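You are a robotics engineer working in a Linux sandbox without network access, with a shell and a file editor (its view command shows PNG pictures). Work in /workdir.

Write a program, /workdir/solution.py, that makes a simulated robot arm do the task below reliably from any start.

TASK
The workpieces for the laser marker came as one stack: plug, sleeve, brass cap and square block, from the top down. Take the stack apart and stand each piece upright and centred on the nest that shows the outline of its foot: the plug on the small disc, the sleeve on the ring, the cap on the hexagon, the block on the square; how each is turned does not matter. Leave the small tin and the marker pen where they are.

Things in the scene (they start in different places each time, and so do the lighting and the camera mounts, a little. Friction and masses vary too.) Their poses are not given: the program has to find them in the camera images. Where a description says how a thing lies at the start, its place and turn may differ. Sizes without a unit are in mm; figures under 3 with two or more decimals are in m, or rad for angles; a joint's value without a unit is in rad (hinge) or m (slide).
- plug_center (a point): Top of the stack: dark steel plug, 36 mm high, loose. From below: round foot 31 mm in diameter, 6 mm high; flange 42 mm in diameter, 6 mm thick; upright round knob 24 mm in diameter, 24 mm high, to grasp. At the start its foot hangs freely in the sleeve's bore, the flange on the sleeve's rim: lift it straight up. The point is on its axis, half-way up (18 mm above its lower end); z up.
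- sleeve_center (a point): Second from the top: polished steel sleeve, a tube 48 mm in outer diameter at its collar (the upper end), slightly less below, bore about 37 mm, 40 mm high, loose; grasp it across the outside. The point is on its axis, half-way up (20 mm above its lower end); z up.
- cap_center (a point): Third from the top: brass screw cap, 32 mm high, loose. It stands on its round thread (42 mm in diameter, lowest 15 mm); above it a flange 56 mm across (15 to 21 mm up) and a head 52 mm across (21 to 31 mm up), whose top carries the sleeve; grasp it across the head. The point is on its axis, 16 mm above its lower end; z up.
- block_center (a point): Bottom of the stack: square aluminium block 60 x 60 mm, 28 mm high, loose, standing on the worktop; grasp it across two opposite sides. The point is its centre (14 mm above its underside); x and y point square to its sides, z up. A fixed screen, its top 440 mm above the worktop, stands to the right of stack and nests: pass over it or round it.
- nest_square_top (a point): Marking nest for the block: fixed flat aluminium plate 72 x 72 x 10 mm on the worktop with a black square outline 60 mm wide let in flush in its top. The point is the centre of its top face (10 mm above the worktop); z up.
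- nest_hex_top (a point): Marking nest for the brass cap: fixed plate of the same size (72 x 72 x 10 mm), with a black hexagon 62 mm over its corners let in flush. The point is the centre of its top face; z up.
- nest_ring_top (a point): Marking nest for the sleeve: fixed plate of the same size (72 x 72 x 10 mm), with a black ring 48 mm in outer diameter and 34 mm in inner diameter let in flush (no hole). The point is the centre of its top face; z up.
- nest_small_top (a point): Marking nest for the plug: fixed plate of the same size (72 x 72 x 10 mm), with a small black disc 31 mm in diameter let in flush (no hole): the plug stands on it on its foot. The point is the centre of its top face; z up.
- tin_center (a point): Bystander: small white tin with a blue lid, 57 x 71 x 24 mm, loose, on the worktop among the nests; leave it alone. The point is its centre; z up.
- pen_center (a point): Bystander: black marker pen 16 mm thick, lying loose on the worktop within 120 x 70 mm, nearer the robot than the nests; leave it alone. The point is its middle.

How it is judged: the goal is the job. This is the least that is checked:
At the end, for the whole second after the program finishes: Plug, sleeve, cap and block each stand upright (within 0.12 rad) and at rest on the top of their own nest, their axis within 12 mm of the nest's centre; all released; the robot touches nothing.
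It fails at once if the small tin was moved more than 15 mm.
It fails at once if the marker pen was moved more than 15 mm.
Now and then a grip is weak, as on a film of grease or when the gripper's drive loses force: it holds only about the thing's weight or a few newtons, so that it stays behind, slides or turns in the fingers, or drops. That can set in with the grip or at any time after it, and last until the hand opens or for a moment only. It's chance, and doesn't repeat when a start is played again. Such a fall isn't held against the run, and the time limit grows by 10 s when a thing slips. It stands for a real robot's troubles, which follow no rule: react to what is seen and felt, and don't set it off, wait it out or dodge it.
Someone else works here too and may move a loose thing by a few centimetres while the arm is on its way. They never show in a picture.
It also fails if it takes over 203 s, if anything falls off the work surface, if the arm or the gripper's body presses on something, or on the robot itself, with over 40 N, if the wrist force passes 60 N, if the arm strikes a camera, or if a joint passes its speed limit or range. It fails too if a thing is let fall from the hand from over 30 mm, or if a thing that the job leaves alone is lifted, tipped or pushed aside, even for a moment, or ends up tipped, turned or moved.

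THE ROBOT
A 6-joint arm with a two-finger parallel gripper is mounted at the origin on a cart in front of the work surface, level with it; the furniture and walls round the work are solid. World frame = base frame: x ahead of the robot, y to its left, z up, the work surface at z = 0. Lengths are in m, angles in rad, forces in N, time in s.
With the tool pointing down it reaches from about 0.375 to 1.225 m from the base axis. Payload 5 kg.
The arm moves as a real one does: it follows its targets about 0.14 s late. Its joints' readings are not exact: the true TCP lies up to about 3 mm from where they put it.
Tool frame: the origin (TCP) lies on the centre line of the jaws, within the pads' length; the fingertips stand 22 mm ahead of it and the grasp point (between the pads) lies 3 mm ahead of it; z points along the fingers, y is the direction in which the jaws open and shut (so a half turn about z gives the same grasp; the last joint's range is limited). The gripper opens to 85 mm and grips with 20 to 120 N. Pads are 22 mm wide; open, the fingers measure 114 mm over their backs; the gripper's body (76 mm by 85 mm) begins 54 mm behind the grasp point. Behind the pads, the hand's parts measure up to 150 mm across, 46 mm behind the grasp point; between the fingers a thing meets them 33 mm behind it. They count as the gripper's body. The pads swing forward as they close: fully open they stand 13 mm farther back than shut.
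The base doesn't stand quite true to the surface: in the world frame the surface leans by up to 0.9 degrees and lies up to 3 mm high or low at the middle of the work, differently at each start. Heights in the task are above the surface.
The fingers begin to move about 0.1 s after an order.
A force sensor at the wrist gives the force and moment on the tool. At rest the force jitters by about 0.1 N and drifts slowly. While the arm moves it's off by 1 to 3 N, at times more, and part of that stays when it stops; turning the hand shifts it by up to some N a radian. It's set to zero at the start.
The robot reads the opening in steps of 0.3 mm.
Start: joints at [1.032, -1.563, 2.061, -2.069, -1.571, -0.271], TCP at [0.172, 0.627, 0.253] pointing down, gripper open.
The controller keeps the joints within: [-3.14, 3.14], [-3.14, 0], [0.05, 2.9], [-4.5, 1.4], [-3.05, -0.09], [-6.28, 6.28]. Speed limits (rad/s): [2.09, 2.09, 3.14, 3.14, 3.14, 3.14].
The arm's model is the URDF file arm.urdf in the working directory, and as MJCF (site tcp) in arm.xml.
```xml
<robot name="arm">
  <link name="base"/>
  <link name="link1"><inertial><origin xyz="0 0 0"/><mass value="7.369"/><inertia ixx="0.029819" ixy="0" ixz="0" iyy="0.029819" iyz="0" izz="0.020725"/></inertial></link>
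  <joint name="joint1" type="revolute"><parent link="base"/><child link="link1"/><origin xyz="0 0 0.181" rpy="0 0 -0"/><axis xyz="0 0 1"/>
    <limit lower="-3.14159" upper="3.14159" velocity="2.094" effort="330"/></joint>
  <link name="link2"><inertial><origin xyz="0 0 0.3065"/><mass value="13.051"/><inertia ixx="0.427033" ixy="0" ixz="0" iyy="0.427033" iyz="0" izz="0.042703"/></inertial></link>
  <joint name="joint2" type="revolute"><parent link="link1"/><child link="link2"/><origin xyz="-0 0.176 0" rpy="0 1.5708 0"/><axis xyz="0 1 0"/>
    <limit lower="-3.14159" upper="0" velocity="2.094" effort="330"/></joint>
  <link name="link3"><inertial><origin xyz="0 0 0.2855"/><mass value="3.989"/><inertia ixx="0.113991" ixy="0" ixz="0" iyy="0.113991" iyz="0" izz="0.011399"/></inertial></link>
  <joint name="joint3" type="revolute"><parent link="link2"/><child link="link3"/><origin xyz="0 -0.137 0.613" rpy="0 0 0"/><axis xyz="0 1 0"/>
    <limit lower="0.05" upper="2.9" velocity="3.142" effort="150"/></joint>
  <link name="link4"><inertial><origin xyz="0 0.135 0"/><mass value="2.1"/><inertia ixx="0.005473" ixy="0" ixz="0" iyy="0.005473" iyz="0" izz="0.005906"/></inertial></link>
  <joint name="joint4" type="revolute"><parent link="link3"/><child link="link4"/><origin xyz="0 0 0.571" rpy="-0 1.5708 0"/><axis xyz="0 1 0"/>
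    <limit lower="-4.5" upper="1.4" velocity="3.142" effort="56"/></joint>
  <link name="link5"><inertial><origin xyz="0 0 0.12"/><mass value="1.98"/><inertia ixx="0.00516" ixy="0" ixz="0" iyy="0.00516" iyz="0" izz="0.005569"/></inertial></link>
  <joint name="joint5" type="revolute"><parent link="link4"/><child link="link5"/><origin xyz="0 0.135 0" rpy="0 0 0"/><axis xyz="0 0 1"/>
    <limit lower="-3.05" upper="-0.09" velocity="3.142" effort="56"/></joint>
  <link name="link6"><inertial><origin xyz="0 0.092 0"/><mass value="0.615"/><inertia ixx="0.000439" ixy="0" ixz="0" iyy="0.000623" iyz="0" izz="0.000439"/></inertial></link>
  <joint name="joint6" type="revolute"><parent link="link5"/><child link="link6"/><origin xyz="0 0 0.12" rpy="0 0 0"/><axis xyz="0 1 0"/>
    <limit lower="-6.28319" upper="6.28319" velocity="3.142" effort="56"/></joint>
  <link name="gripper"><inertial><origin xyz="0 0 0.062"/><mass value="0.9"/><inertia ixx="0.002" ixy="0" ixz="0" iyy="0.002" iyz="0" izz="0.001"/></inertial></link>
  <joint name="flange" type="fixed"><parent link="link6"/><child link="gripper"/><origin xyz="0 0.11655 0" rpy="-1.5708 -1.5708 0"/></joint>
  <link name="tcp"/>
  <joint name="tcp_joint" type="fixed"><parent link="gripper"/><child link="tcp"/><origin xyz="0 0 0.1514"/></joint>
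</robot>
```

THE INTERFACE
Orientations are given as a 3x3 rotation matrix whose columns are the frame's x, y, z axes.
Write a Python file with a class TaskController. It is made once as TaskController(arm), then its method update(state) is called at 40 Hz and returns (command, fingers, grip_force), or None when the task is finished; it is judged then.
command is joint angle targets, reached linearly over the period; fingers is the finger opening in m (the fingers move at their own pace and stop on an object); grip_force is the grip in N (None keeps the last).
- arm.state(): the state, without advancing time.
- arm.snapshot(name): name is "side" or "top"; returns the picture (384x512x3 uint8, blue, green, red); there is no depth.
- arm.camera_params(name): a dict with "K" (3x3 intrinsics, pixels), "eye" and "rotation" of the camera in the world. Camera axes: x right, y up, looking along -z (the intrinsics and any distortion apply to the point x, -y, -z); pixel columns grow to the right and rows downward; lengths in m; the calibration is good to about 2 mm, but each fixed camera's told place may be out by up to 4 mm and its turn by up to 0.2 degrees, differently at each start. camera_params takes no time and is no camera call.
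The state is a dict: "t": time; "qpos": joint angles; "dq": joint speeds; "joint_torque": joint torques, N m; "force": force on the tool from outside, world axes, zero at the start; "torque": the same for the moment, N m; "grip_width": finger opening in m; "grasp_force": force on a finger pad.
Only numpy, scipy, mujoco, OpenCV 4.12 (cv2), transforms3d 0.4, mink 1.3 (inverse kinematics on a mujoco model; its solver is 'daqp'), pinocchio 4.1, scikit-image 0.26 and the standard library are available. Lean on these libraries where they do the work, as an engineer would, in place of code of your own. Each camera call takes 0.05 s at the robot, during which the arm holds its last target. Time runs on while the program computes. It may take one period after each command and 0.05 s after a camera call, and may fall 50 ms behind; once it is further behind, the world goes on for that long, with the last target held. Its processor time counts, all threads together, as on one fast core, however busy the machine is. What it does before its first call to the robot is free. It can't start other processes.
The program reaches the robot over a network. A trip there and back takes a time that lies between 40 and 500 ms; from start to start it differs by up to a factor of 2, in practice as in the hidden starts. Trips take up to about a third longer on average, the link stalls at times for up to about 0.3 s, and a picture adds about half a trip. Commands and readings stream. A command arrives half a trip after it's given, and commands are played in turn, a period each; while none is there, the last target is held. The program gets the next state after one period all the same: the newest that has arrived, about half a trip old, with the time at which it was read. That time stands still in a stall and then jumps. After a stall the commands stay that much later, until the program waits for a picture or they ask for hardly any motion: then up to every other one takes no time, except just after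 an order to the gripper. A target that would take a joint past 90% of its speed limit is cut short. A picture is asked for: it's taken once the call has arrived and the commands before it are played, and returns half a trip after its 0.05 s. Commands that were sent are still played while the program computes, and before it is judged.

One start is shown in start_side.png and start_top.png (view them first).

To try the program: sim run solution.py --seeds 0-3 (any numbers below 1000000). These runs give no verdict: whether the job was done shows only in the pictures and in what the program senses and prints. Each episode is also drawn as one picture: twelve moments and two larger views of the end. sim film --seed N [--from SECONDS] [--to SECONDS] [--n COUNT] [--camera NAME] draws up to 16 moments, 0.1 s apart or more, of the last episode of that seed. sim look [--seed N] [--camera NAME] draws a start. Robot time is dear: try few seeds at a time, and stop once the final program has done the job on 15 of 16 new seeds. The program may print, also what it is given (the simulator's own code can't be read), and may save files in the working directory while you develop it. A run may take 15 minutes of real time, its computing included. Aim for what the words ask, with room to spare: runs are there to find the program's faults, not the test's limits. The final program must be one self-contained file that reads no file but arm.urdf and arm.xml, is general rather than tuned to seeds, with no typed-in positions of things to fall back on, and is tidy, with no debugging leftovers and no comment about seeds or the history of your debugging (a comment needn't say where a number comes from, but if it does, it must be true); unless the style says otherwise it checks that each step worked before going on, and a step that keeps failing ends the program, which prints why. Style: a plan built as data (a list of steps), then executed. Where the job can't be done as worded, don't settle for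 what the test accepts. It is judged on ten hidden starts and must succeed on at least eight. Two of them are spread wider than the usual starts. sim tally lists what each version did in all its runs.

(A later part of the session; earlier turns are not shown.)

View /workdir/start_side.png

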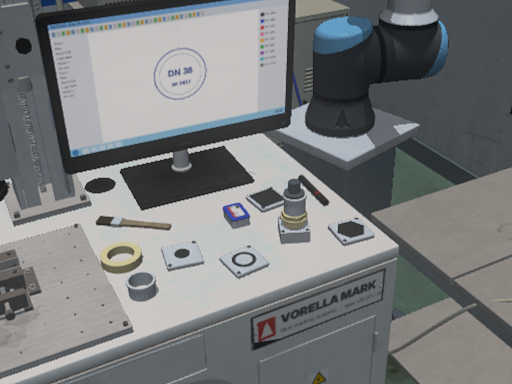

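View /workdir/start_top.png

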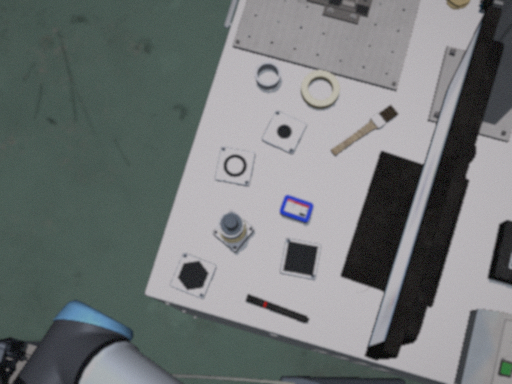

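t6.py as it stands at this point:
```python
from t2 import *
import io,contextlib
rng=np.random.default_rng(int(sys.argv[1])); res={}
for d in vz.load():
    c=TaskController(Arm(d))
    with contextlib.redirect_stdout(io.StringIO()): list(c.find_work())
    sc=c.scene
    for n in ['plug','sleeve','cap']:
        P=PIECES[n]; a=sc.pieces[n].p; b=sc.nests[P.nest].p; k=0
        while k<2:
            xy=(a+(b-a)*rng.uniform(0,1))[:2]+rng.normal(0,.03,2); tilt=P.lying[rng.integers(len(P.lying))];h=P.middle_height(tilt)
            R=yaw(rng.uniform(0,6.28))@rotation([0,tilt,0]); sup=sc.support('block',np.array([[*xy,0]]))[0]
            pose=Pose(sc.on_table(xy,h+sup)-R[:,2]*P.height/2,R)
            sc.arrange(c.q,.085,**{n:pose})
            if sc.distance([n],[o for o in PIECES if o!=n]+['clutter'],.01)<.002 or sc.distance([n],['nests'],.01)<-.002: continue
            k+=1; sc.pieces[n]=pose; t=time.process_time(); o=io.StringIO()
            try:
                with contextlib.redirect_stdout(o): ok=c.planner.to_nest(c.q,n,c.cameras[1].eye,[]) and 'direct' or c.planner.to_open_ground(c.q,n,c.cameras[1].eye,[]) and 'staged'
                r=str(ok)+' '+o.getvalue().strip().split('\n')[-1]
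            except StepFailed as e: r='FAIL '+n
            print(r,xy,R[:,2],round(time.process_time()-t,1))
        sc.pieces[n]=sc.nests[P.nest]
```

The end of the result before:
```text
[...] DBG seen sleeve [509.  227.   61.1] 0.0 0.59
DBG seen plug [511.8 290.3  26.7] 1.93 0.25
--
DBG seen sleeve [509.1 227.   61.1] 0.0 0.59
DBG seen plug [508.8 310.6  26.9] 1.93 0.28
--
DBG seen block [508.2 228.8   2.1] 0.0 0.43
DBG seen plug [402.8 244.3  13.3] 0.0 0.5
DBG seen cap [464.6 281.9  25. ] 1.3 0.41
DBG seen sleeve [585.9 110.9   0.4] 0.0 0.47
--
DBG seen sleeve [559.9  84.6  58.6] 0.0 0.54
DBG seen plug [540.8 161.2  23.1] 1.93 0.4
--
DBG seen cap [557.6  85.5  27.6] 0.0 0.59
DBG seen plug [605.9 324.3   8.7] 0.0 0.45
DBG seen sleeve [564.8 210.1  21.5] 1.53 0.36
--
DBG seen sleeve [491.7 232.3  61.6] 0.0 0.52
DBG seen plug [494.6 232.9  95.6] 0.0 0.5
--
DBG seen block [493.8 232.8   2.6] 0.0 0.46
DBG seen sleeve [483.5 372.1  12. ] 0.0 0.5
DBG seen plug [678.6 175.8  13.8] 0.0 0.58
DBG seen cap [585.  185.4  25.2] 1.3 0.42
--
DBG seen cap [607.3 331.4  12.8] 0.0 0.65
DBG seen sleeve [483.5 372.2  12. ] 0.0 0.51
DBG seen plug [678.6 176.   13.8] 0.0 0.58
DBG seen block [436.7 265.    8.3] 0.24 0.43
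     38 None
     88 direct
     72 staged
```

```bash
cd /workdir; python - <<'E'
s=open('t6.py').read()
s=s.replace("for d in vz.load():","for d in vz.load()[int(sys.argv[1])::4]:")
s=s.replace("    sc=c.scene\n","""    sc=c.scene; info=[]; oc=c.planner.choose
    def ch(q,name,grasps,sources,goals,*a):
        r=oc(q,name,grasps,sources,goals,*a)
        if r is None: info.append((len(goals),sum(len(c.planner.ranked(name,g,sources)) for g in grasps)))
        return r
    c.planner.choose=ch
""").replace("            print(r,xy","            if r.startswith('None'): print('WHY',n,info[1:],'stackdist',round(np.linalg.norm(xy-sc.pieces['block'].p[:2]),3),xy,R[:,2])\n            info.clear(); print(r,xy")
open('t14.py','w').write(s)
E
export OMP_NUM_THREADS=1; for k in 0 1 2 3; do python t14.py $k > o$k & done; wait; cat o0 o1 o2 o3 | grep WHY | sort;  cat o0 o1 o2 o3 | cut -d' ' -f1 | sort | uniq -c
```

```text
WHY cap [(10, 0), (10, 0), (10, 0)] stackdist 0.115 [0.469 0.164] [-0.934  0.358  0.001]
WHY cap [(14, 0), (14, 0), (14, 0)] stackdist 0.176 [0.567 0.339] [-0.655 -0.755  0.001]
WHY cap [(15, 0), (15, 0), (15, 0)] stackdist 0.078 [0.603 0.249] [-0.409 -0.913  0.001]
WHY cap [(16, 0), (16, 0), (16, 0)] stackdist 0.114 [0.472 0.134] [-0.997  0.074  0.001]
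WHY cap [(19, 0), (19, 0), (19, 0)] stackdist 0.072 [0.631 0.247] [0.955 0.129 0.267]
WHY cap [(2, 0), (2, 2), (2, 0)] stackdist 0.064 [0.591 0.277] [-0.178 -0.947  0.267]
WHY cap [(5, 0), (5, 0), (5, 1)] stackdist 0.133 [0.473 0.15 ] [ 0.736 -0.677  0.001]
WHY cap [(6, 0), (6, 0), (6, 1)] stackdist 0.075 [0.528 0.156] [-0.913 -0.409  0.001]
WHY cap [(6, 0), (6, 0), (6, 1)] stackdist 0.09 [0.524 0.139] [ 0.755 -0.598  0.267]
WHY cap [(8, 0), (8, 0), (8, 0)] stackdist 0.078 [0.622 0.189] [-0.879  0.476  0.001]
WHY cap [(8, 0), (8, 1), (8, 0)] stackdist 0.063 [0.646 0.189] [ 0.367 -0.93   0.001]
WHY plug [(10, 0), (10, 0), (10, 0)] stackdist 0.125 [0.524 0.17 ] [ 0.313 -0.882 -0.352]
WHY plug [(11, 0), (11, 0), (11, 0)] stackdist 0.064 [0.505 0.235] [ 0.869 -0.348 -0.352]
WHY plug [(11, 0), (11, 0), (11, 0)] stackdist 0.066 [0.437 0.251] [ 0.033  0.936 -0.352]
WHY plug [(11, 0), (11, 0), (11, 0)] stackdist 0.067 [0.499 0.321] [-0.387  0.852 -0.352]
WHY plug [(11, 0), (11, 0), (11, 0)] stackdist 0.136 [0.477 0.183] [-0.42   0.837 -0.352]
WHY plug [(13, 0), (13, 0), (13, 0)] stackdist 0.065 [0.448 0.315] [-0.313 -0.882 -0.352]
WHY plug [(13, 0), (13, 0), (13, 0)] stackdist 0.066 [0.511 0.316] [ 0.784  0.511 -0.352]
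WHY plug [(13, 0), (13, 0), (13, 0)] stackdist 0.067 [0.456 0.374] [-0.861 -0.367 -0.352]
WHY plug [(14, 0), (14, 0), (14, 0)] stackdist 0.056 [0.361 0.216] [-0.815 -0.461 -0.352]
WHY plug [(14, 0), (14, 0), (14, 0)] stackdist 0.065 [0.433 0.143] [ 0.503  0.789 -0.352]
WHY plug [(14, 0), (14, 0), (14, 0)] stackdist 0.074 [0.599 0.224] [-0.386 -0.853 -0.352]
WHY plug [(14, 1), (14, 0), (14, 2)] stackdist 0.154 [0.551 0.145] [ 0.674 -0.649 -0.352]
WHY plug [(16, 0), (16, 0), (16, 0)] stackdist 0.054 [0.473 0.301] [-0.807 -0.475 -0.352]
WHY plug [(18, 0), (18, 0), (18, 0)] stackdist 0.101 [0.524 0.244] [ 0.557 -0.752 -0.352]
WHY plug [(19, 0), (19, 0), (19, 0)] stackdist 0.058 [0.408 0.12 ] [ 0.917  0.187 -0.352]
WHY plug [(19, 0), (19, 0), (19, 0)] stackdist 0.136 [0.478 0.157] [ 0.762 -0.543 -0.352]
WHY plug [(21, 0), (21, 0), (21, 0)] stackdist 0.064 [0.616 0.184] [-0.007  0.936 -0.352]
WHY plug [(9, 0), (9, 0), (9, 0)] stackdist 0.068 [0.609 0.247] [-0.572 -0.741 -0.352]
WHY sleeve [(14, 0), (14, 0), (14, 0)] stackdist 0.07 [0.454 0.293] [-0.786  0.617  0.041]
WHY sleeve [(14, 0), (14, 0), (14, 0)] stackdist 0.145 [0.551 0.194] [0.876 0.481 0.041]
WHY sleeve [(16, 0), (16, 0), (16, 0)] stackdist 0.145 [0.482 0.152] [ 0.732 -0.681  0.041]
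WHY sleeve [(18, 0), (18, 0), (18, 0)] stackdist 0.066 [0.649 0.27 ] [-0.715 -0.698  0.041]
WHY sleeve [(25, 0), (25, 0), (25, 0)] stackdist 0.08 [0.382 0.314] [ 0.985 -0.166  0.041]
WHY sleeve [(5, 0), (5, 0), (5, 0)] stackdist 0.066 [0.682 0.259] [-0.622 -0.782  0.041]
WHY sleeve [(5, 2), (5, 2), (5, 1)] stackdist 0.099 [0.613 0.219] [-0.486 -0.873  0.041]
WHY sleeve [(8, 0), (8, 0), (8, 0)] stackdist 0.21 [0.438 0.132] [ 0.793 -0.608  0.041]
WHY sleeve [(9, 0), (9, 0), (9, 0)] stackdist 0.072 [0.544 0.118] [ 0.988 -0.15   0.041]
     38 None
     38 WHY
     76 direct
     84 staged
```

```bash
cd /workdir; sim run solution.py --seeds 200-207 > f1; cat f1
```

```text
seed 200: ran (90.9 s, 6.21 s of it while the program computed)
  peaks (forces smoothed over 0.04 s; joint_speed as a share of its limit): {'wrist_N': 20.22, 'joint_speed': 0.69}
  printed:
    29.4 s: the plug is seen 1.0 mm from its nest's centre.
    51.8 s: the sleeve is seen 2.4 mm from its nest's centre.
    67.9 s: the cap is seen 0.3 mm from its nest's centre.
    89.1 s: the block is seen 0.9 mm from its nest's centre.
    Done after 89.1 s.
seed 201: ran (87.57 s, 5.58 s of it while the program computed)
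  peaks (forces smoothed over 0.04 s; joint_speed as a share of its limit): {'wrist_N': 26.13, 'joint_speed': 0.67}
  printed:
    31.7 s: the plug is seen 2.4 mm from its nest's centre.
    51.3 s: the sleeve is seen 1.3 mm from its nest's centre.
    66.6 s: the cap is seen 0.2 mm from its nest's centre.
    85.8 s: the block is seen 1.2 mm from its nest's centre.
    Done after 85.8 s.
seed 202: ran (89.62 s, 5.26 s of it while the program computed)
  peaks (forces smoothed over 0.04 s; joint_speed as a share of its limit): {'wrist_N': 27.11, 'joint_speed': 0.6}
  printed:
    31.0 s: the plug is seen 1.2 mm from its nest's centre.
    51.4 s: the sleeve is seen 0.5 mm from its nest's centre.
    69.0 s: the cap is seen 0.3 mm from its nest's centre.
    87.9 s: the block is seen 1.2 mm from its nest's centre.
    Done after 87.9 s.
seed 203: ran (98.98 s, 5.22 s of it while the program computed)
  peaks (forces smoothed over 0.04 s; joint_speed as a share of its limit): {'wrist_N': 37.24, 'joint_speed': 0.45}
  printed:
    33.8 s: the plug is seen 3.0 mm from its nest's centre.
    56.6 s: the sleeve is seen 1.0 mm from its nest's centre.
    75.2 s: the cap is seen 0.2 mm from its nest's centre.
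    97.3 s: the block is seen 0.8 mm from its nest's centre.
    Done after 97.3 s.
seed 204: ran (100.77 s, 4.28 s of it while the program computed)
  peaks (forces smoothed over 0.04 s; joint_speed as a share of its limit): {'wrist_N': 25.87, 'joint_speed': 0.59}
  printed:
    36.9 s: the plug is seen 3.4 mm from its nest's centre.
    58.6 s: the sleeve is seen 1.3 mm from its nest's centre.
    76.0 s: the cap is seen 0.4 mm from its nest's centre.
    98.9 s: the block is seen 1.5 mm from its nest's centre.
    Done after 98.9 s.
seed 205: ran (87.53 s, 4.18 s of it while the program computed)
  peaks (forces smoothed over 0.04 s; joint_speed as a share of its limit): {'wrist_N': 24.24, 'joint_speed': 0.56}
  printed:
    28.9 s: the plug is seen 1.7 mm from its nest's centre.
    49.9 s: the sleeve is seen 1.9 mm from its nest's centre.
    66.3 s: the cap is seen 1.1 mm from its nest's centre.
    85.7 s: the block is seen 0.9 mm from its nest's centre.
    Done after 85.7 s.
seed 206: ran (79.85 s, 4.16 s of it while the program computed)
  peaks (forces smoothed over 0.04 s; joint_speed as a share of its limit): {'wrist_N': 33.02, 'joint_speed': 0.65}
  printed:
    28.8 s: the plug is seen 3.0 mm from its nest's centre.
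    46.1 s: the sleeve is seen 0.8 mm from its nest's centre.
    59.6 s: the cap is seen 3.2 mm from its nest's centre.
    78.1 s: the block is seen 1.3 mm from its nest's centre.
    Done after 78.1 s.
seed 207: ran (98.75 s, 6.12 s of it while the program computed)
  peaks (forces smoothed over 0.04 s; joint_speed as a share of its limit): {'wrist_N': 19.83, 'joint_speed': 0.53}
  printed:
    30.5 s: the plug is seen 2.2 mm from its nest's centre.
    37.7 s, put_on_nest sleeve: it has slipped out of the fingers
    61.1 s: the sleeve is seen 0.6 mm from its nest's centre.
    78.0 s: the cap is seen 0.3 mm from its nest's centre.
    97.0 s: the block is seen 0.5 mm from its nest's centre.
    Done after 97.0 s.
seed 200 drawn, picture: /workdir/pics/film_60_200.png
seed 201 drawn, picture: /workdir/pics/film_60_201.png
seed 202 drawn, picture: /workdir/pics/film_60_202.png
seed 203 drawn, picture: /workdir/pics/film_60_203.png
seed 204 drawn, picture: /workdir/pics/film_60_204.png
seed 205 drawn, picture: /workdir/pics/film_60_205.png
seed 206 drawn, picture: /workdir/pics/film_60_206.png
seed 207 drawn, picture: /workdir/pics/film_60_207.png
8 run
```

```bash
cd /workdir && md5sum solution.py && sim run solution.py --seeds 208-215 > f2 2>&1; cat f2 | cut -c1-220; ls pics | grep _2[01]
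```

```text
afbfb16beda20c6ca253b53b48582f36  solution.py
seed 208: ran (98.98 s, 5.01 s of it while the program computed)
  peaks (forces smoothed over 0.04 s; joint_speed as a share of its limit): {'wrist_N': 29.21, 'joint_speed': 0.67}
  printed:
    34.9 s: the plug is seen 1.5 mm from its nest's centre.
    58.4 s: the sleeve is seen 2.4 mm from its nest's centre.
    75.7 s: the cap is seen 1.6 mm from its nest's centre.
    97.2 s: the block is seen 0.2 mm from its nest's centre.
    Done after 97.2 s.
seed 209: ran (92.91 s, 4.87 s of it while the program computed)
  peaks (forces smoothed over 0.04 s; joint_speed as a share of its limit): {'wrist_N': 25.21, 'joint_speed': 0.53}
  printed:
    31.1 s: the plug is seen 3.4 mm from its nest's centre.
    52.6 s: the sleeve is seen 1.0 mm from its nest's centre.
    70.2 s: the cap is seen 0.7 mm from its nest's centre.
    91.2 s: the block is seen 0.7 mm from its nest's centre.
    Done after 91.2 s.
seed 210: ran (124.14 s, 5.35 s of it while the program computed)
  peaks (forces smoothed over 0.04 s; joint_speed as a share of its limit): {'wrist_N': 38.38, 'joint_speed': 0.62}
  printed:
    34.7 s, put_on_nest plug: it is 5 mm off centre
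    55.9 s: the plug is seen 0.2 mm from its nest's centre.
    80.4 s: the sleeve is seen 2.5 mm from its nest's centre.
    98.6 s: the cap is seen 0.5 mm from its nest's centre.
    122.3 s: the block is seen 2.6 mm from its nest's centre.
    Done after 122.3 s.
seed 211: ran (91.05 s, 4.3 s of it while the program computed)
  peaks (forces smoothed over 0.04 s; joint_speed as a share of its limit): {'wrist_N': 23.77, 'joint_speed': 0.65}
  printed:
    31.7 s: the plug is seen 0.1 mm from its nest's centre.
    52.7 s: the sleeve is seen 1.2 mm from its nest's centre.
    69.5 s: the cap is seen 0.6 mm from its nest's centre.
    89.3 s: the block is seen 0.5 mm from its nest's centre.
    Done after 89.3 s.
seed 212: ran (92.56 s, 5.03 s of it while the program computed)
  peaks (forces smoothed over 0.04 s; joint_speed as a share of its limit): {'wrist_N': 30.41, 'joint_speed': 0.47}
  printed:
    31.6 s: the plug is seen 2.8 mm from its nest's centre.
    53.6 s: the sleeve is seen 1.0 mm from its nest's centre.
    69.9 s: the cap is seen 1.1 mm from its nest's centre.
    90.8 s: the block is seen 1.5 mm from its nest's centre.
    Done after 90.8 s.
seed 213: ran (124.84 s, 6.27 s of it while the program computed)
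  peaks (forces smoothed over 0.04 s; joint_speed as a share of its limit): {'wrist_N': 27.51, 'joint_speed': 0.6}
  printed:
    53.9 s, put_on_nest plug: no ground was felt under it
    57.4 s: the plug is seen 0.8 mm from its nest's centre.
    81.8 s: the sleeve is seen 0.6 mm from its nest's centre.
    99.9 s: the cap is seen 0.8 mm from its nest's centre.
    123.1 s: the block is seen 1.0 mm from its nest's centre.
    Done after 123.1 s.
seed 214: ran (90.52 s, 4.88 s of it while the program computed)
  peaks (forces smoothed over 0.04 s; joint_speed as a share of its limit): {'wrist_N': 35.32, 'joint_speed': 0.6}
  printed:
    32.1 s: the plug is seen 2.5 mm from its nest's centre.
    50.9 s: the sleeve is seen 1.3 mm from its nest's centre.
    67.7 s: the cap is seen 0.5 mm from its nest's centre.
    88.7 s: the block is seen 1.7 mm from its nest's centre.
    Done after 88.7 s.
seed 215: ran (90.47 s, 4.54 s of it while the program computed)
  peaks (forces smoothed over 0.04 s; joint_speed as a share of its limit): {'wrist_N': 21.17, 'joint_speed': 0.43}
  printed:
    32.3 s: the plug is seen 4.5 mm from its nest's centre.
    52.6 s: the sleeve is seen 1.4 mm from its nest's centre.
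    68.4 s: the cap is seen 0.2 mm from its nest's centre.
    88.7 s: the block is seen 1.0 mm from its nest's centre.
    Done after 88.7 s.
seed 208 drawn, picture: /workdir/pics/film_68_208.png
seed 209 drawn, picture: /workdir/pics/film_68_209.png
seed 210 drawn, picture: /workdir/pics/film_68_210.png
seed 211 drawn, picture: /workdir/pics/film_68_211.png
seed 212 drawn, picture: /workdir/pics/film_68_212.png
seed 213 drawn, picture: /workdir/pics/film_68_213.png
seed 214 drawn, picture: /workdir/pics/film_68_214.png
seed 215 drawn, picture: /workdir/pics/film_68_215.png
8 run
film_60_200.png
film_60_201.png
film_60_202.png
film_60_203.png
film_60_204.png
film_60_205.png
film_60_206.png
film_60_207.png
film_68_208.png
film_68_209.png
film_68_210.png
film_68_211.png
film_68_212.png
film_68_213.png
film_68_214.png
film_68_215.png
```

```bash
cd /workdir && sim tally | tail -40 | cut -c1-260; cat f1 | cut -c1-200 | grep -v "is seen"; python3 -c "
import cv2;print(cv2.imread('pics/film_68_213.png').shape)"
```

View /workdir/pics/film_68_213.png

```text
versions 1-1: 6 runs
version 2, dev.py: 1 runs, on seeds 1; peak wrist force 46 N, highest fall 0 mm, largest shift of a thing to be left alone 0 mm
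version 3, dev.py: 4 runs, on seeds 2-5; peak wrist force 38 N, highest fall 0 mm, largest shift of a thing to be left alone 0 mm
version 4, scenA.py: 2 runs, on seeds 10-11; peak wrist force 32 N, highest fall 54 mm, largest shift of a thing to be left alone 0 mm
version 5, scenB.py: 1 runs, on seeds 12; peak wrist force 19 N, highest fall 1 mm, largest shift of a thing to be left alone 0 mm
version 6, probe.py: 24 runs, on seeds 20-43; peak wrist force 0 N, highest fall 0 mm, largest shift of a thing to be left alone 0 mm
version 7, scenA.py: 2 runs, on seeds 10-11; peak wrist force 31 N, highest fall 0 mm, largest shift of a thing to be left alone 0 mm
version 8, scenB.py: 1 runs, on seeds 12; peak wrist force 21 N, highest fall 0 mm, largest shift of a thing to be left alone 0 mm
version 9, scenB.py: 1 runs, on seeds 29; peak wrist force 32 N, highest fall 0 mm, largest shift of a thing to be left alone 0 mm
version 10, scenB.py: 1 runs, on seeds 11; peak wrist force 23 N, highest fall 0 mm, largest shift of a thing to be left alone 0 mm
version 11, dev.py: 8 runs, on seeds 100-107; peak wrist force 32 N, highest fall 3 mm, largest shift of a thing to be left alone 0 mm
version 12, scenC.py: 1 runs, on seeds 108; peak wrist force 35 N, highest fall 0 mm, largest shift of a thing to be left alone 0 mm
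version 13, solution.py as it stands: 16 runs, on seeds 200-215; peak wrist force 38 N, highest fall 1 mm, largest shift of a thing to be left alone 0 mm
seed 200: ran (90.9 s, 6.21 s of it while the program computed)
  peaks (forces smoothed over 0.04 s; joint_speed as a share of its limit): {'wrist_N': 20.22, 'joint_speed': 0.69}
  printed:
    Done after 89.1 s.
seed 201: ran (87.57 s, 5.58 s of it while the program computed)
  peaks (forces smoothed over 0.04 s; joint_speed as a share of its limit): {'wrist_N': 26.13, 'joint_speed': 0.67}
  printed:
    Done after 85.8 s.
seed 202: ran (89.62 s, 5.26 s of it while the program computed)
  peaks (forces smoothed over 0.04 s; joint_speed as a share of its limit): {'wrist_N': 27.11, 'joint_speed': 0.6}
  printed:
    Done after 87.9 s.
seed 203: ran (98.98 s, 5.22 s of it while the program computed)
  peaks (forces smoothed over 0.04 s; joint_speed as a share of its limit): {'wrist_N': 37.24, 'joint_speed': 0.45}
  printed:
    Done after 97.3 s.
seed 204: ran (100.77 s, 4.28 s of it while the program computed)
  peaks (forces smoothed over 0.04 s; joint_speed as a share of its limit): {'wrist_N': 25.87, 'joint_speed': 0.59}
  printed:
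    Done after 98.9 s.
seed 205: ran (87.53 s, 4.18 s of it while the program computed)
  peaks (forces smoothed over 0.04 s; joint_speed as a share of its limit): {'wrist_N': 24.24, 'joint_speed': 0.56}
  printed:
    Done after 85.7 s.
seed 206: ran (79.85 s, 4.16 s of it while the program computed)
  peaks (forces smoothed over 0.04 s; joint_speed as a share of its limit): {'wrist_N': 33.02, 'joint_speed': 0.65}
  printed:
    Done after 78.1 s.
seed 207: ran (98.75 s, 6.12 s of it while the program computed)
  peaks (forces smoothed over 0.04 s; joint_speed as a share of its limit): {'wrist_N': 19.83, 'joint_speed': 0.53}
  printed:
    37.7 s, put_on_nest sleeve: it has slipped out of the fingers
    Done after 97.0 s.
seed 200 drawn, picture: /workdir/pics/film_60_200.png
seed 201 drawn, picture: /workdir/pics/film_60_201.png
seed 202 drawn, picture: /workdir/pics/film_60_202.png
seed 203 drawn, picture: /workdir/pics/film_60_203.png
seed 204 drawn, picture: /workdir/pics/film_60_204.png
seed 205 drawn, picture: /workdir/pics/film_60_205.png
seed 206 drawn, picture: /workdir/pics/film_60_206.png
seed 207 drawn, picture: /workdir/pics/film_60_207.png
8 run
(1125, 1200, 3)
```

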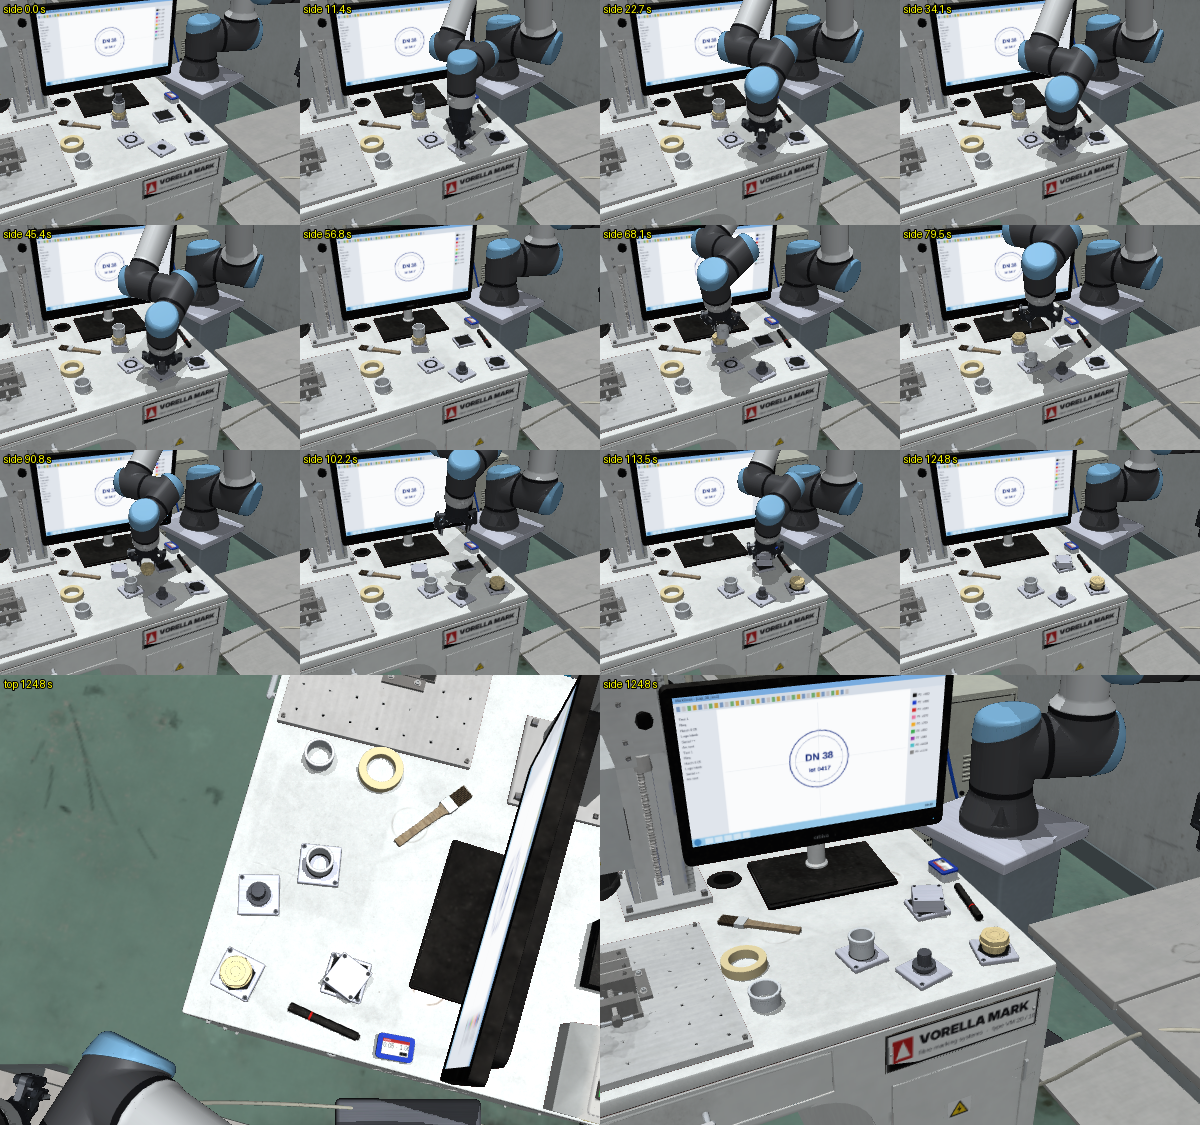

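```bash
cd /workdir && grep -n "no ground was felt" solution.py; grep -n "def land" -A75 solution.py | head -170; sim film --seed 213 --from 22 --to 54 --n 12 --camera side; python3 -c "
import cv2,glob,numpy as np
fs=sorted(glob.glob('pics/film_6[08]_2[01]?.png'),key=lambda f:f[-7:])
for k in range(2):
    t=[]
    for f in fs[8*k:8*k+8]:
        im=cv2.imread(f)[675:]
        c=np.hstack([im[60:450,150:480],im[100:450,780:1110][np.linspace(0,349,390).astype(int)]])
        cv2.putText(c,f[-7:-4],(5,25),0,0.8,(0,0,255),2); t.append(c)
    cv2.imwrite(f'sheet{k}.png',np.vstack([np.hstack(t[i:i+2]) for i in range(0,8,2)]))
"
```

View /workdir/sheet0.png

View /workdir/sheet1.png

```text
1294:            raise StepFailed("no ground was felt under it")
picture: /workdir/pics/part_1_213.png
```

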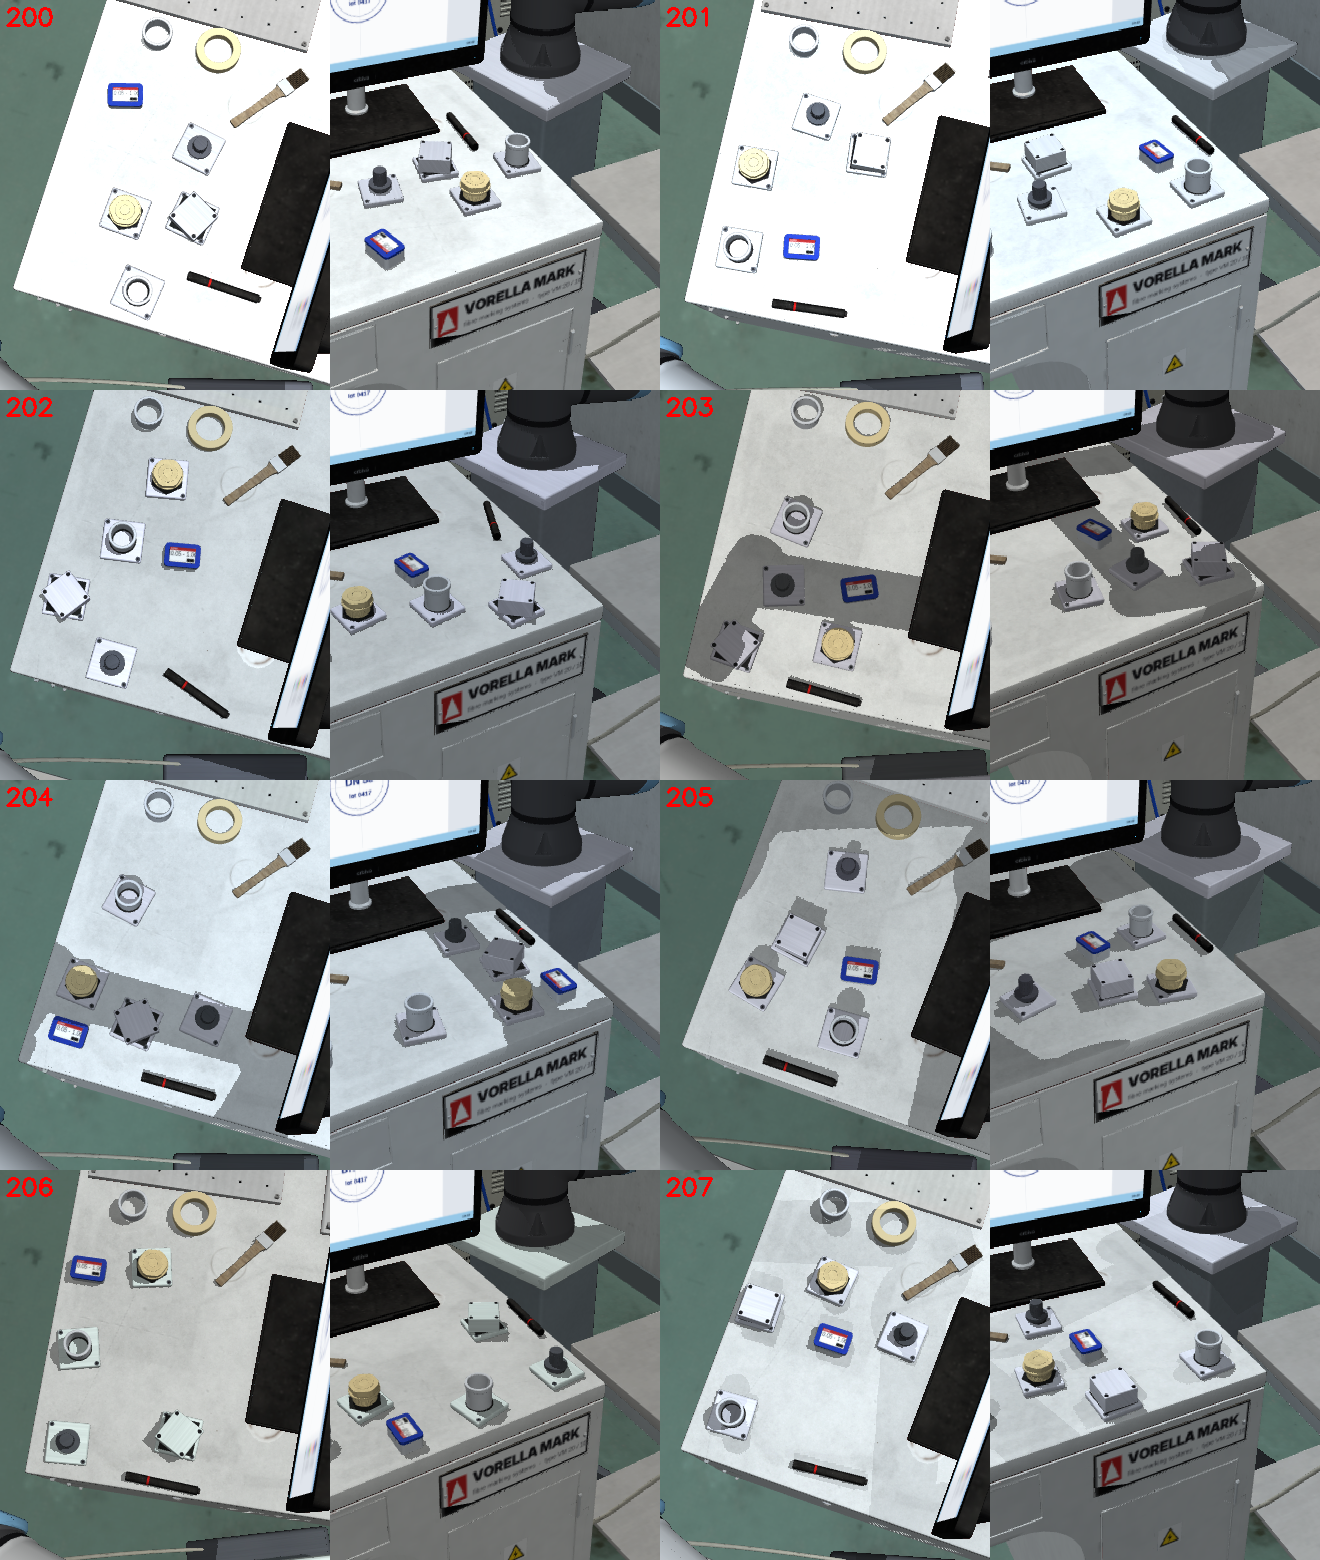

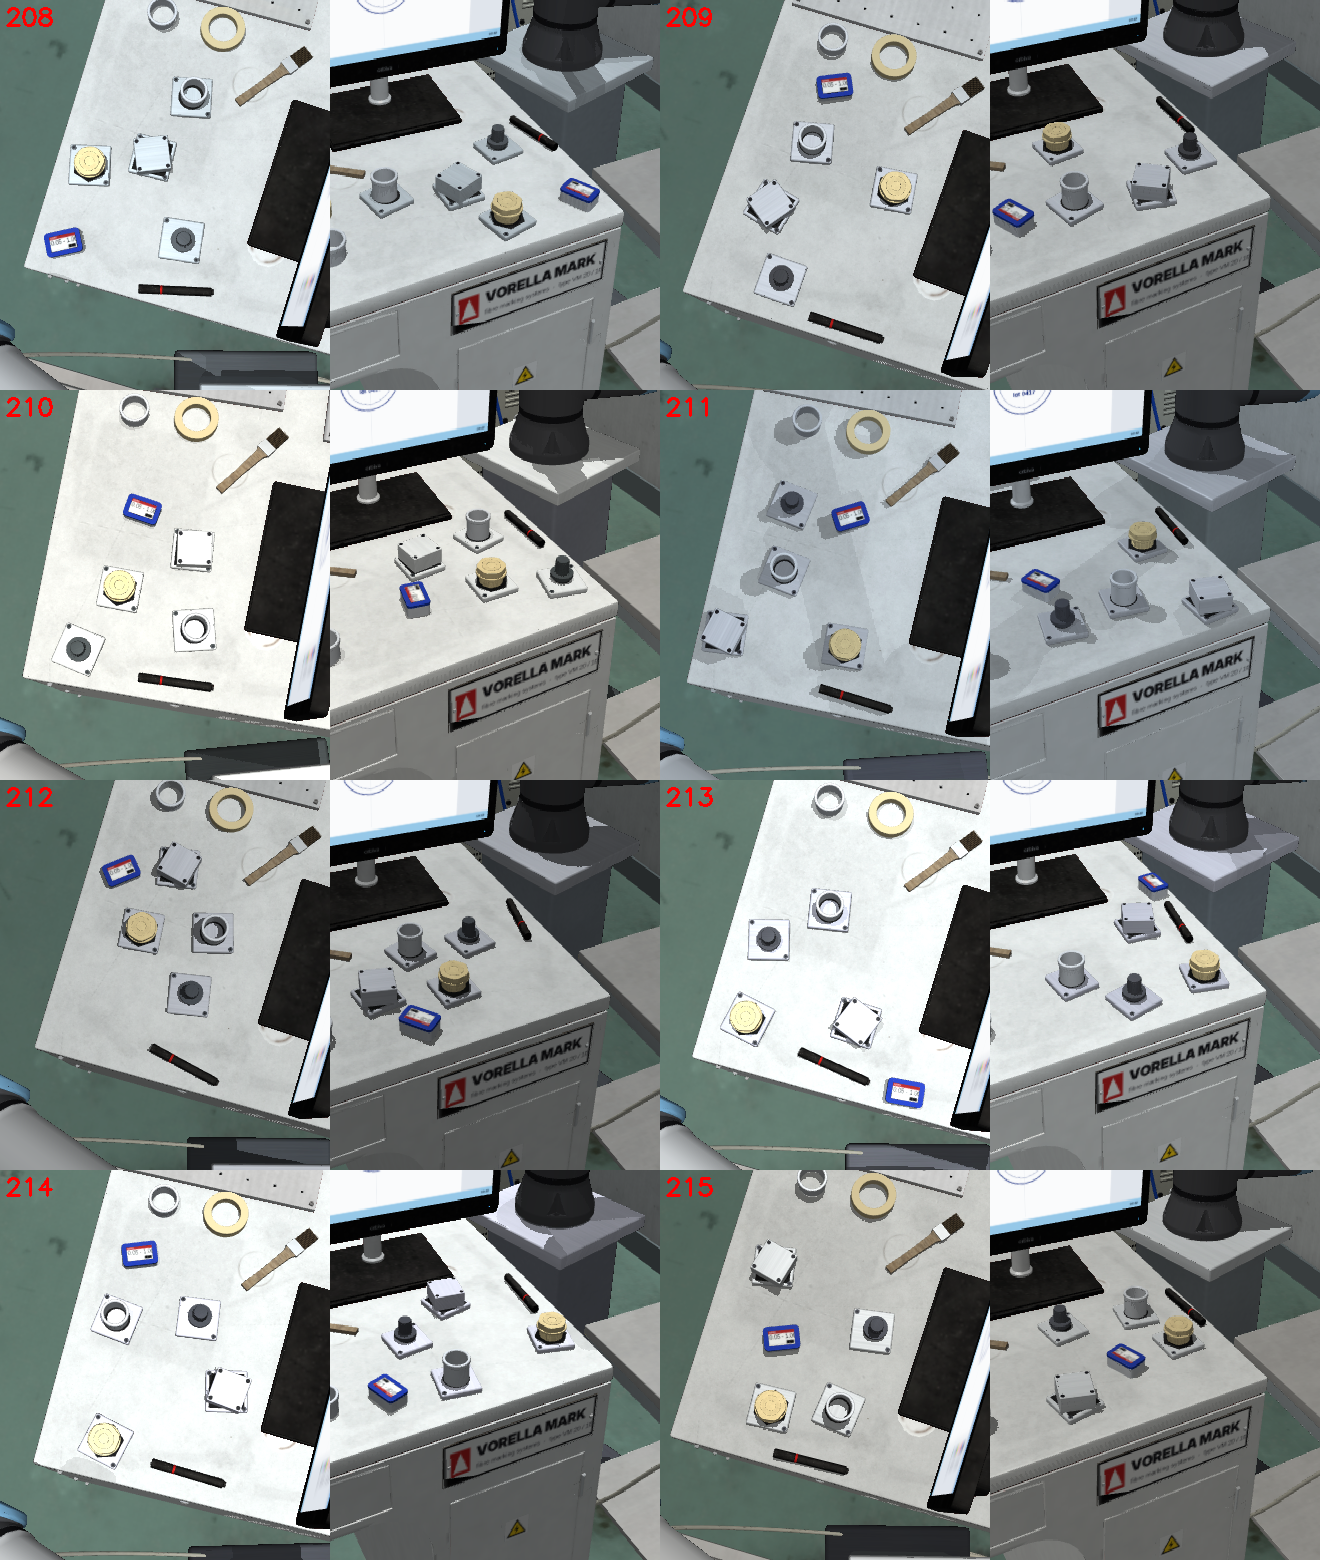

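```bash
cd /workdir && sed -n 1262,1305p solution.py; grep -n "def feel\|def touch\|def press\|def guarded\|def descend" solution.py; grep -n "def feel_down\|def feel(" -A60 solution.py | head -90
```

View /workdir/pics/part_1_213.png

```text
        def no_bump():
            if np.linalg.norm(self.state["force"] - rest) > BUMP_FORCE:
                self.q = np.array(self.state["qpos"])
                self.bumped.append(pick.R[:, 1])
                raise StepFailed("the fingers met something on the way down")

        def holding():
            if self.state["grip_width"] < grasp.width - 8 * MM:
                raise StepFailed("it has slipped out of the fingers")

        self.lost.add(name)
        yield from self.follow(planner.vertical(self.q, -transfer.hover), CAREFUL, no_bump)
        yield from self.settle(no_bump)
        yield from self.move_fingers(grasp.width - 0.012)
        width = self.state["grip_width"]
        if abs(width - grasp.width) > 7 * MM:
            yield from self.move_fingers(grasp.opening)
            raise StepFailed(f"the fingers closed to {width / MM:.0f} mm, which is not its width")
        if name == "sleeve" and fell and transfer.goal.tilt < 0.1 and width < COLLAR_READING:
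            yield from self.move_fingers(grasp.opening)
            yield from self.follow(planner.vertical(self.q, transfer.hover), LOADED)
            self.scene.pieces[name], self.looked = transfer.source @ piece.flip, True
            raise StepFailed("the fingers feel its foot where its collar seemed to be")
        yield from self.follow(planner.vertical(self.q, planner.lift_of(name)), CAREFUL, holding)
        yield from self.settle(holding)
        yield from self.follow(transfer.carry, LOADED, holding)
        last = grip_depth(piece) + MM
        yield from self.follow(planner.vertical(self.q, last - transfer.drop), LOADED, holding)
        yield from self.settle(holding)
        landed = yield from self.feel_down(last - MM, 7 * MM, holding)
        yield from self.move_fingers(grasp.release)
        if landed is None:
            raise StepFailed("no ground was felt under it")
        self.lost.discard(name)
        self.bumped = []
        self.scene.pieces[name] = transfer.goal
        if transfer.source.tilt < 0.1:
            self.last_set = name, [np.cross(UP, pose.R[:, 1])[:2] for pose in (pick, place)]

    def check_unmoved(self, name, opening):
        """With the hand above the piece, make sure that the side camera still finds it there."""
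        view, = yield from self.pictures(1)
        self.scene.arrange(self.q, opening)
        place = self.scene.pieces[name].p
1109:    def touch(self, q):
1213:    def feel_worktop(self):
1404:    def feel_down(self, expected, beyond, watch=lambda: None):
1404:    def feel_down(self, expected, beyond, watch=lambda: None):
1405-        """Go down until something pushes back; gives the tool's pose there, or None.
1406-
1407-        Contact is stiff and readings are late, so the force is bounded by how far the target may lead
1408-        the readings: a little on the way, and less still from the depth at which contact is expected.
1409-        """
1410-        reach = expected + beyond
1411-        path = self.planner.vertical(self.q, -reach)
1412-        curve = CubicSpline(np.linspace(0, reach, len(path)), path)
1413-        start, depth = self.kinematics.forward(self.q).p[2], 0.0
1414-        forces = [self.state["force"][2]]
1415-        for _ in range(round(30 / PERIOD)):
1416-            reached = start - self.kinematics.forward(self.state["qpos"]).p[2]
1417-            if reached > reach - 0.1 * MM:
1418-                break
1419-            lead = np.clip(expected - reached, *FEEL_LEAD)
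1420-            depth = max(depth, min(reach, depth + FEEL_SPEED * PERIOD, reached + lead))
1421-            self.q = curve(depth)
1422-            yield
1423-            watch()
1424-            forces.append(self.state["force"][2])
1425-            if forces[-1] > min(np.median(forces[-60:]) + TOUCH_FORCE, forces[0] + BUMP_FORCE):
1426-                self.q = np.array(self.state["qpos"])
1427-                touched = self.kinematics.forward(self.q)
1428-                yield from self.wait(0.2)
1429-                return touched
1430-        return None
1431-
1432-    def move_fingers(self, width):
1433-        """Open or close gently, and wait until the readings show the fingers at rest."""
1434-        start = self.state["grip_width"]
1435-        for self.fingers in np.linspace(start, width, int(abs(width - start) / (0.05 * PERIOD)) + 2):
1436-            yield
1437-        readings = {}
1438-        for _ in range(round(2.5 / PERIOD)):
1439-            yield
1440-            readings[self.state["t"]] = self.state["grip_width"]
1441-            recent = list(readings.values())[-7:]
1442-            arrived = abs(recent[-1] - width) < 1.5 * MM or (width < start and self.state["grasp_force"] > 0.5)
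1443-            if arrived and len(recent) == 7 and np.ptp(recent) < 0.4 * MM:
1444-                return
```

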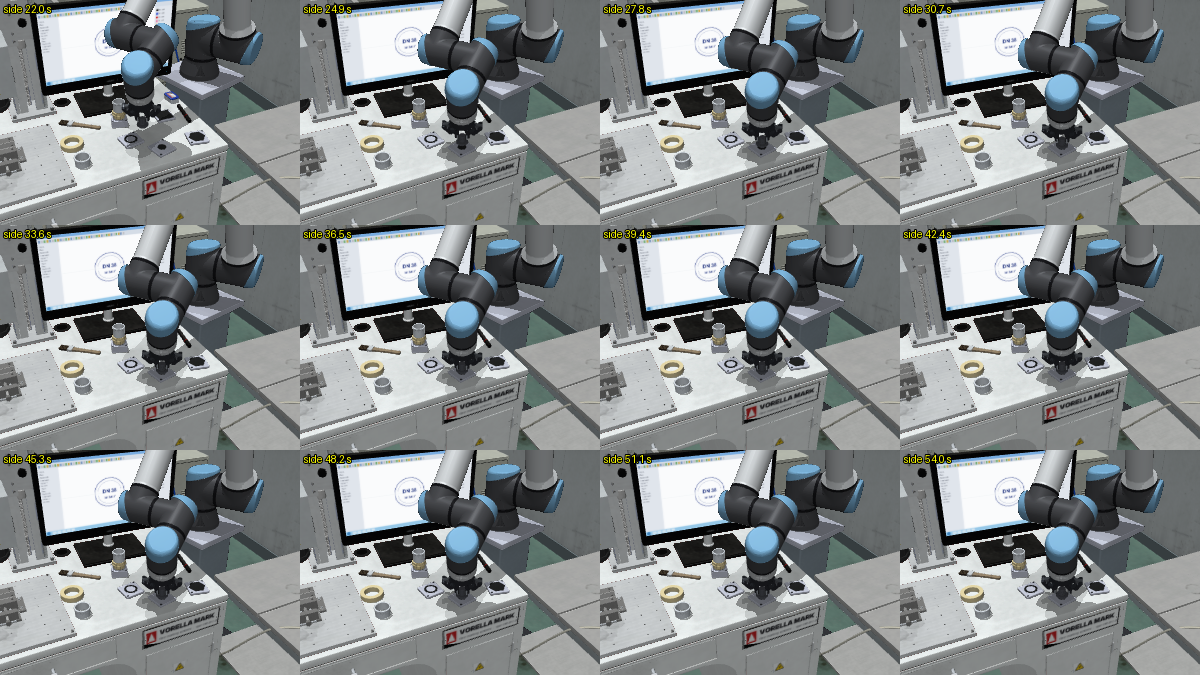

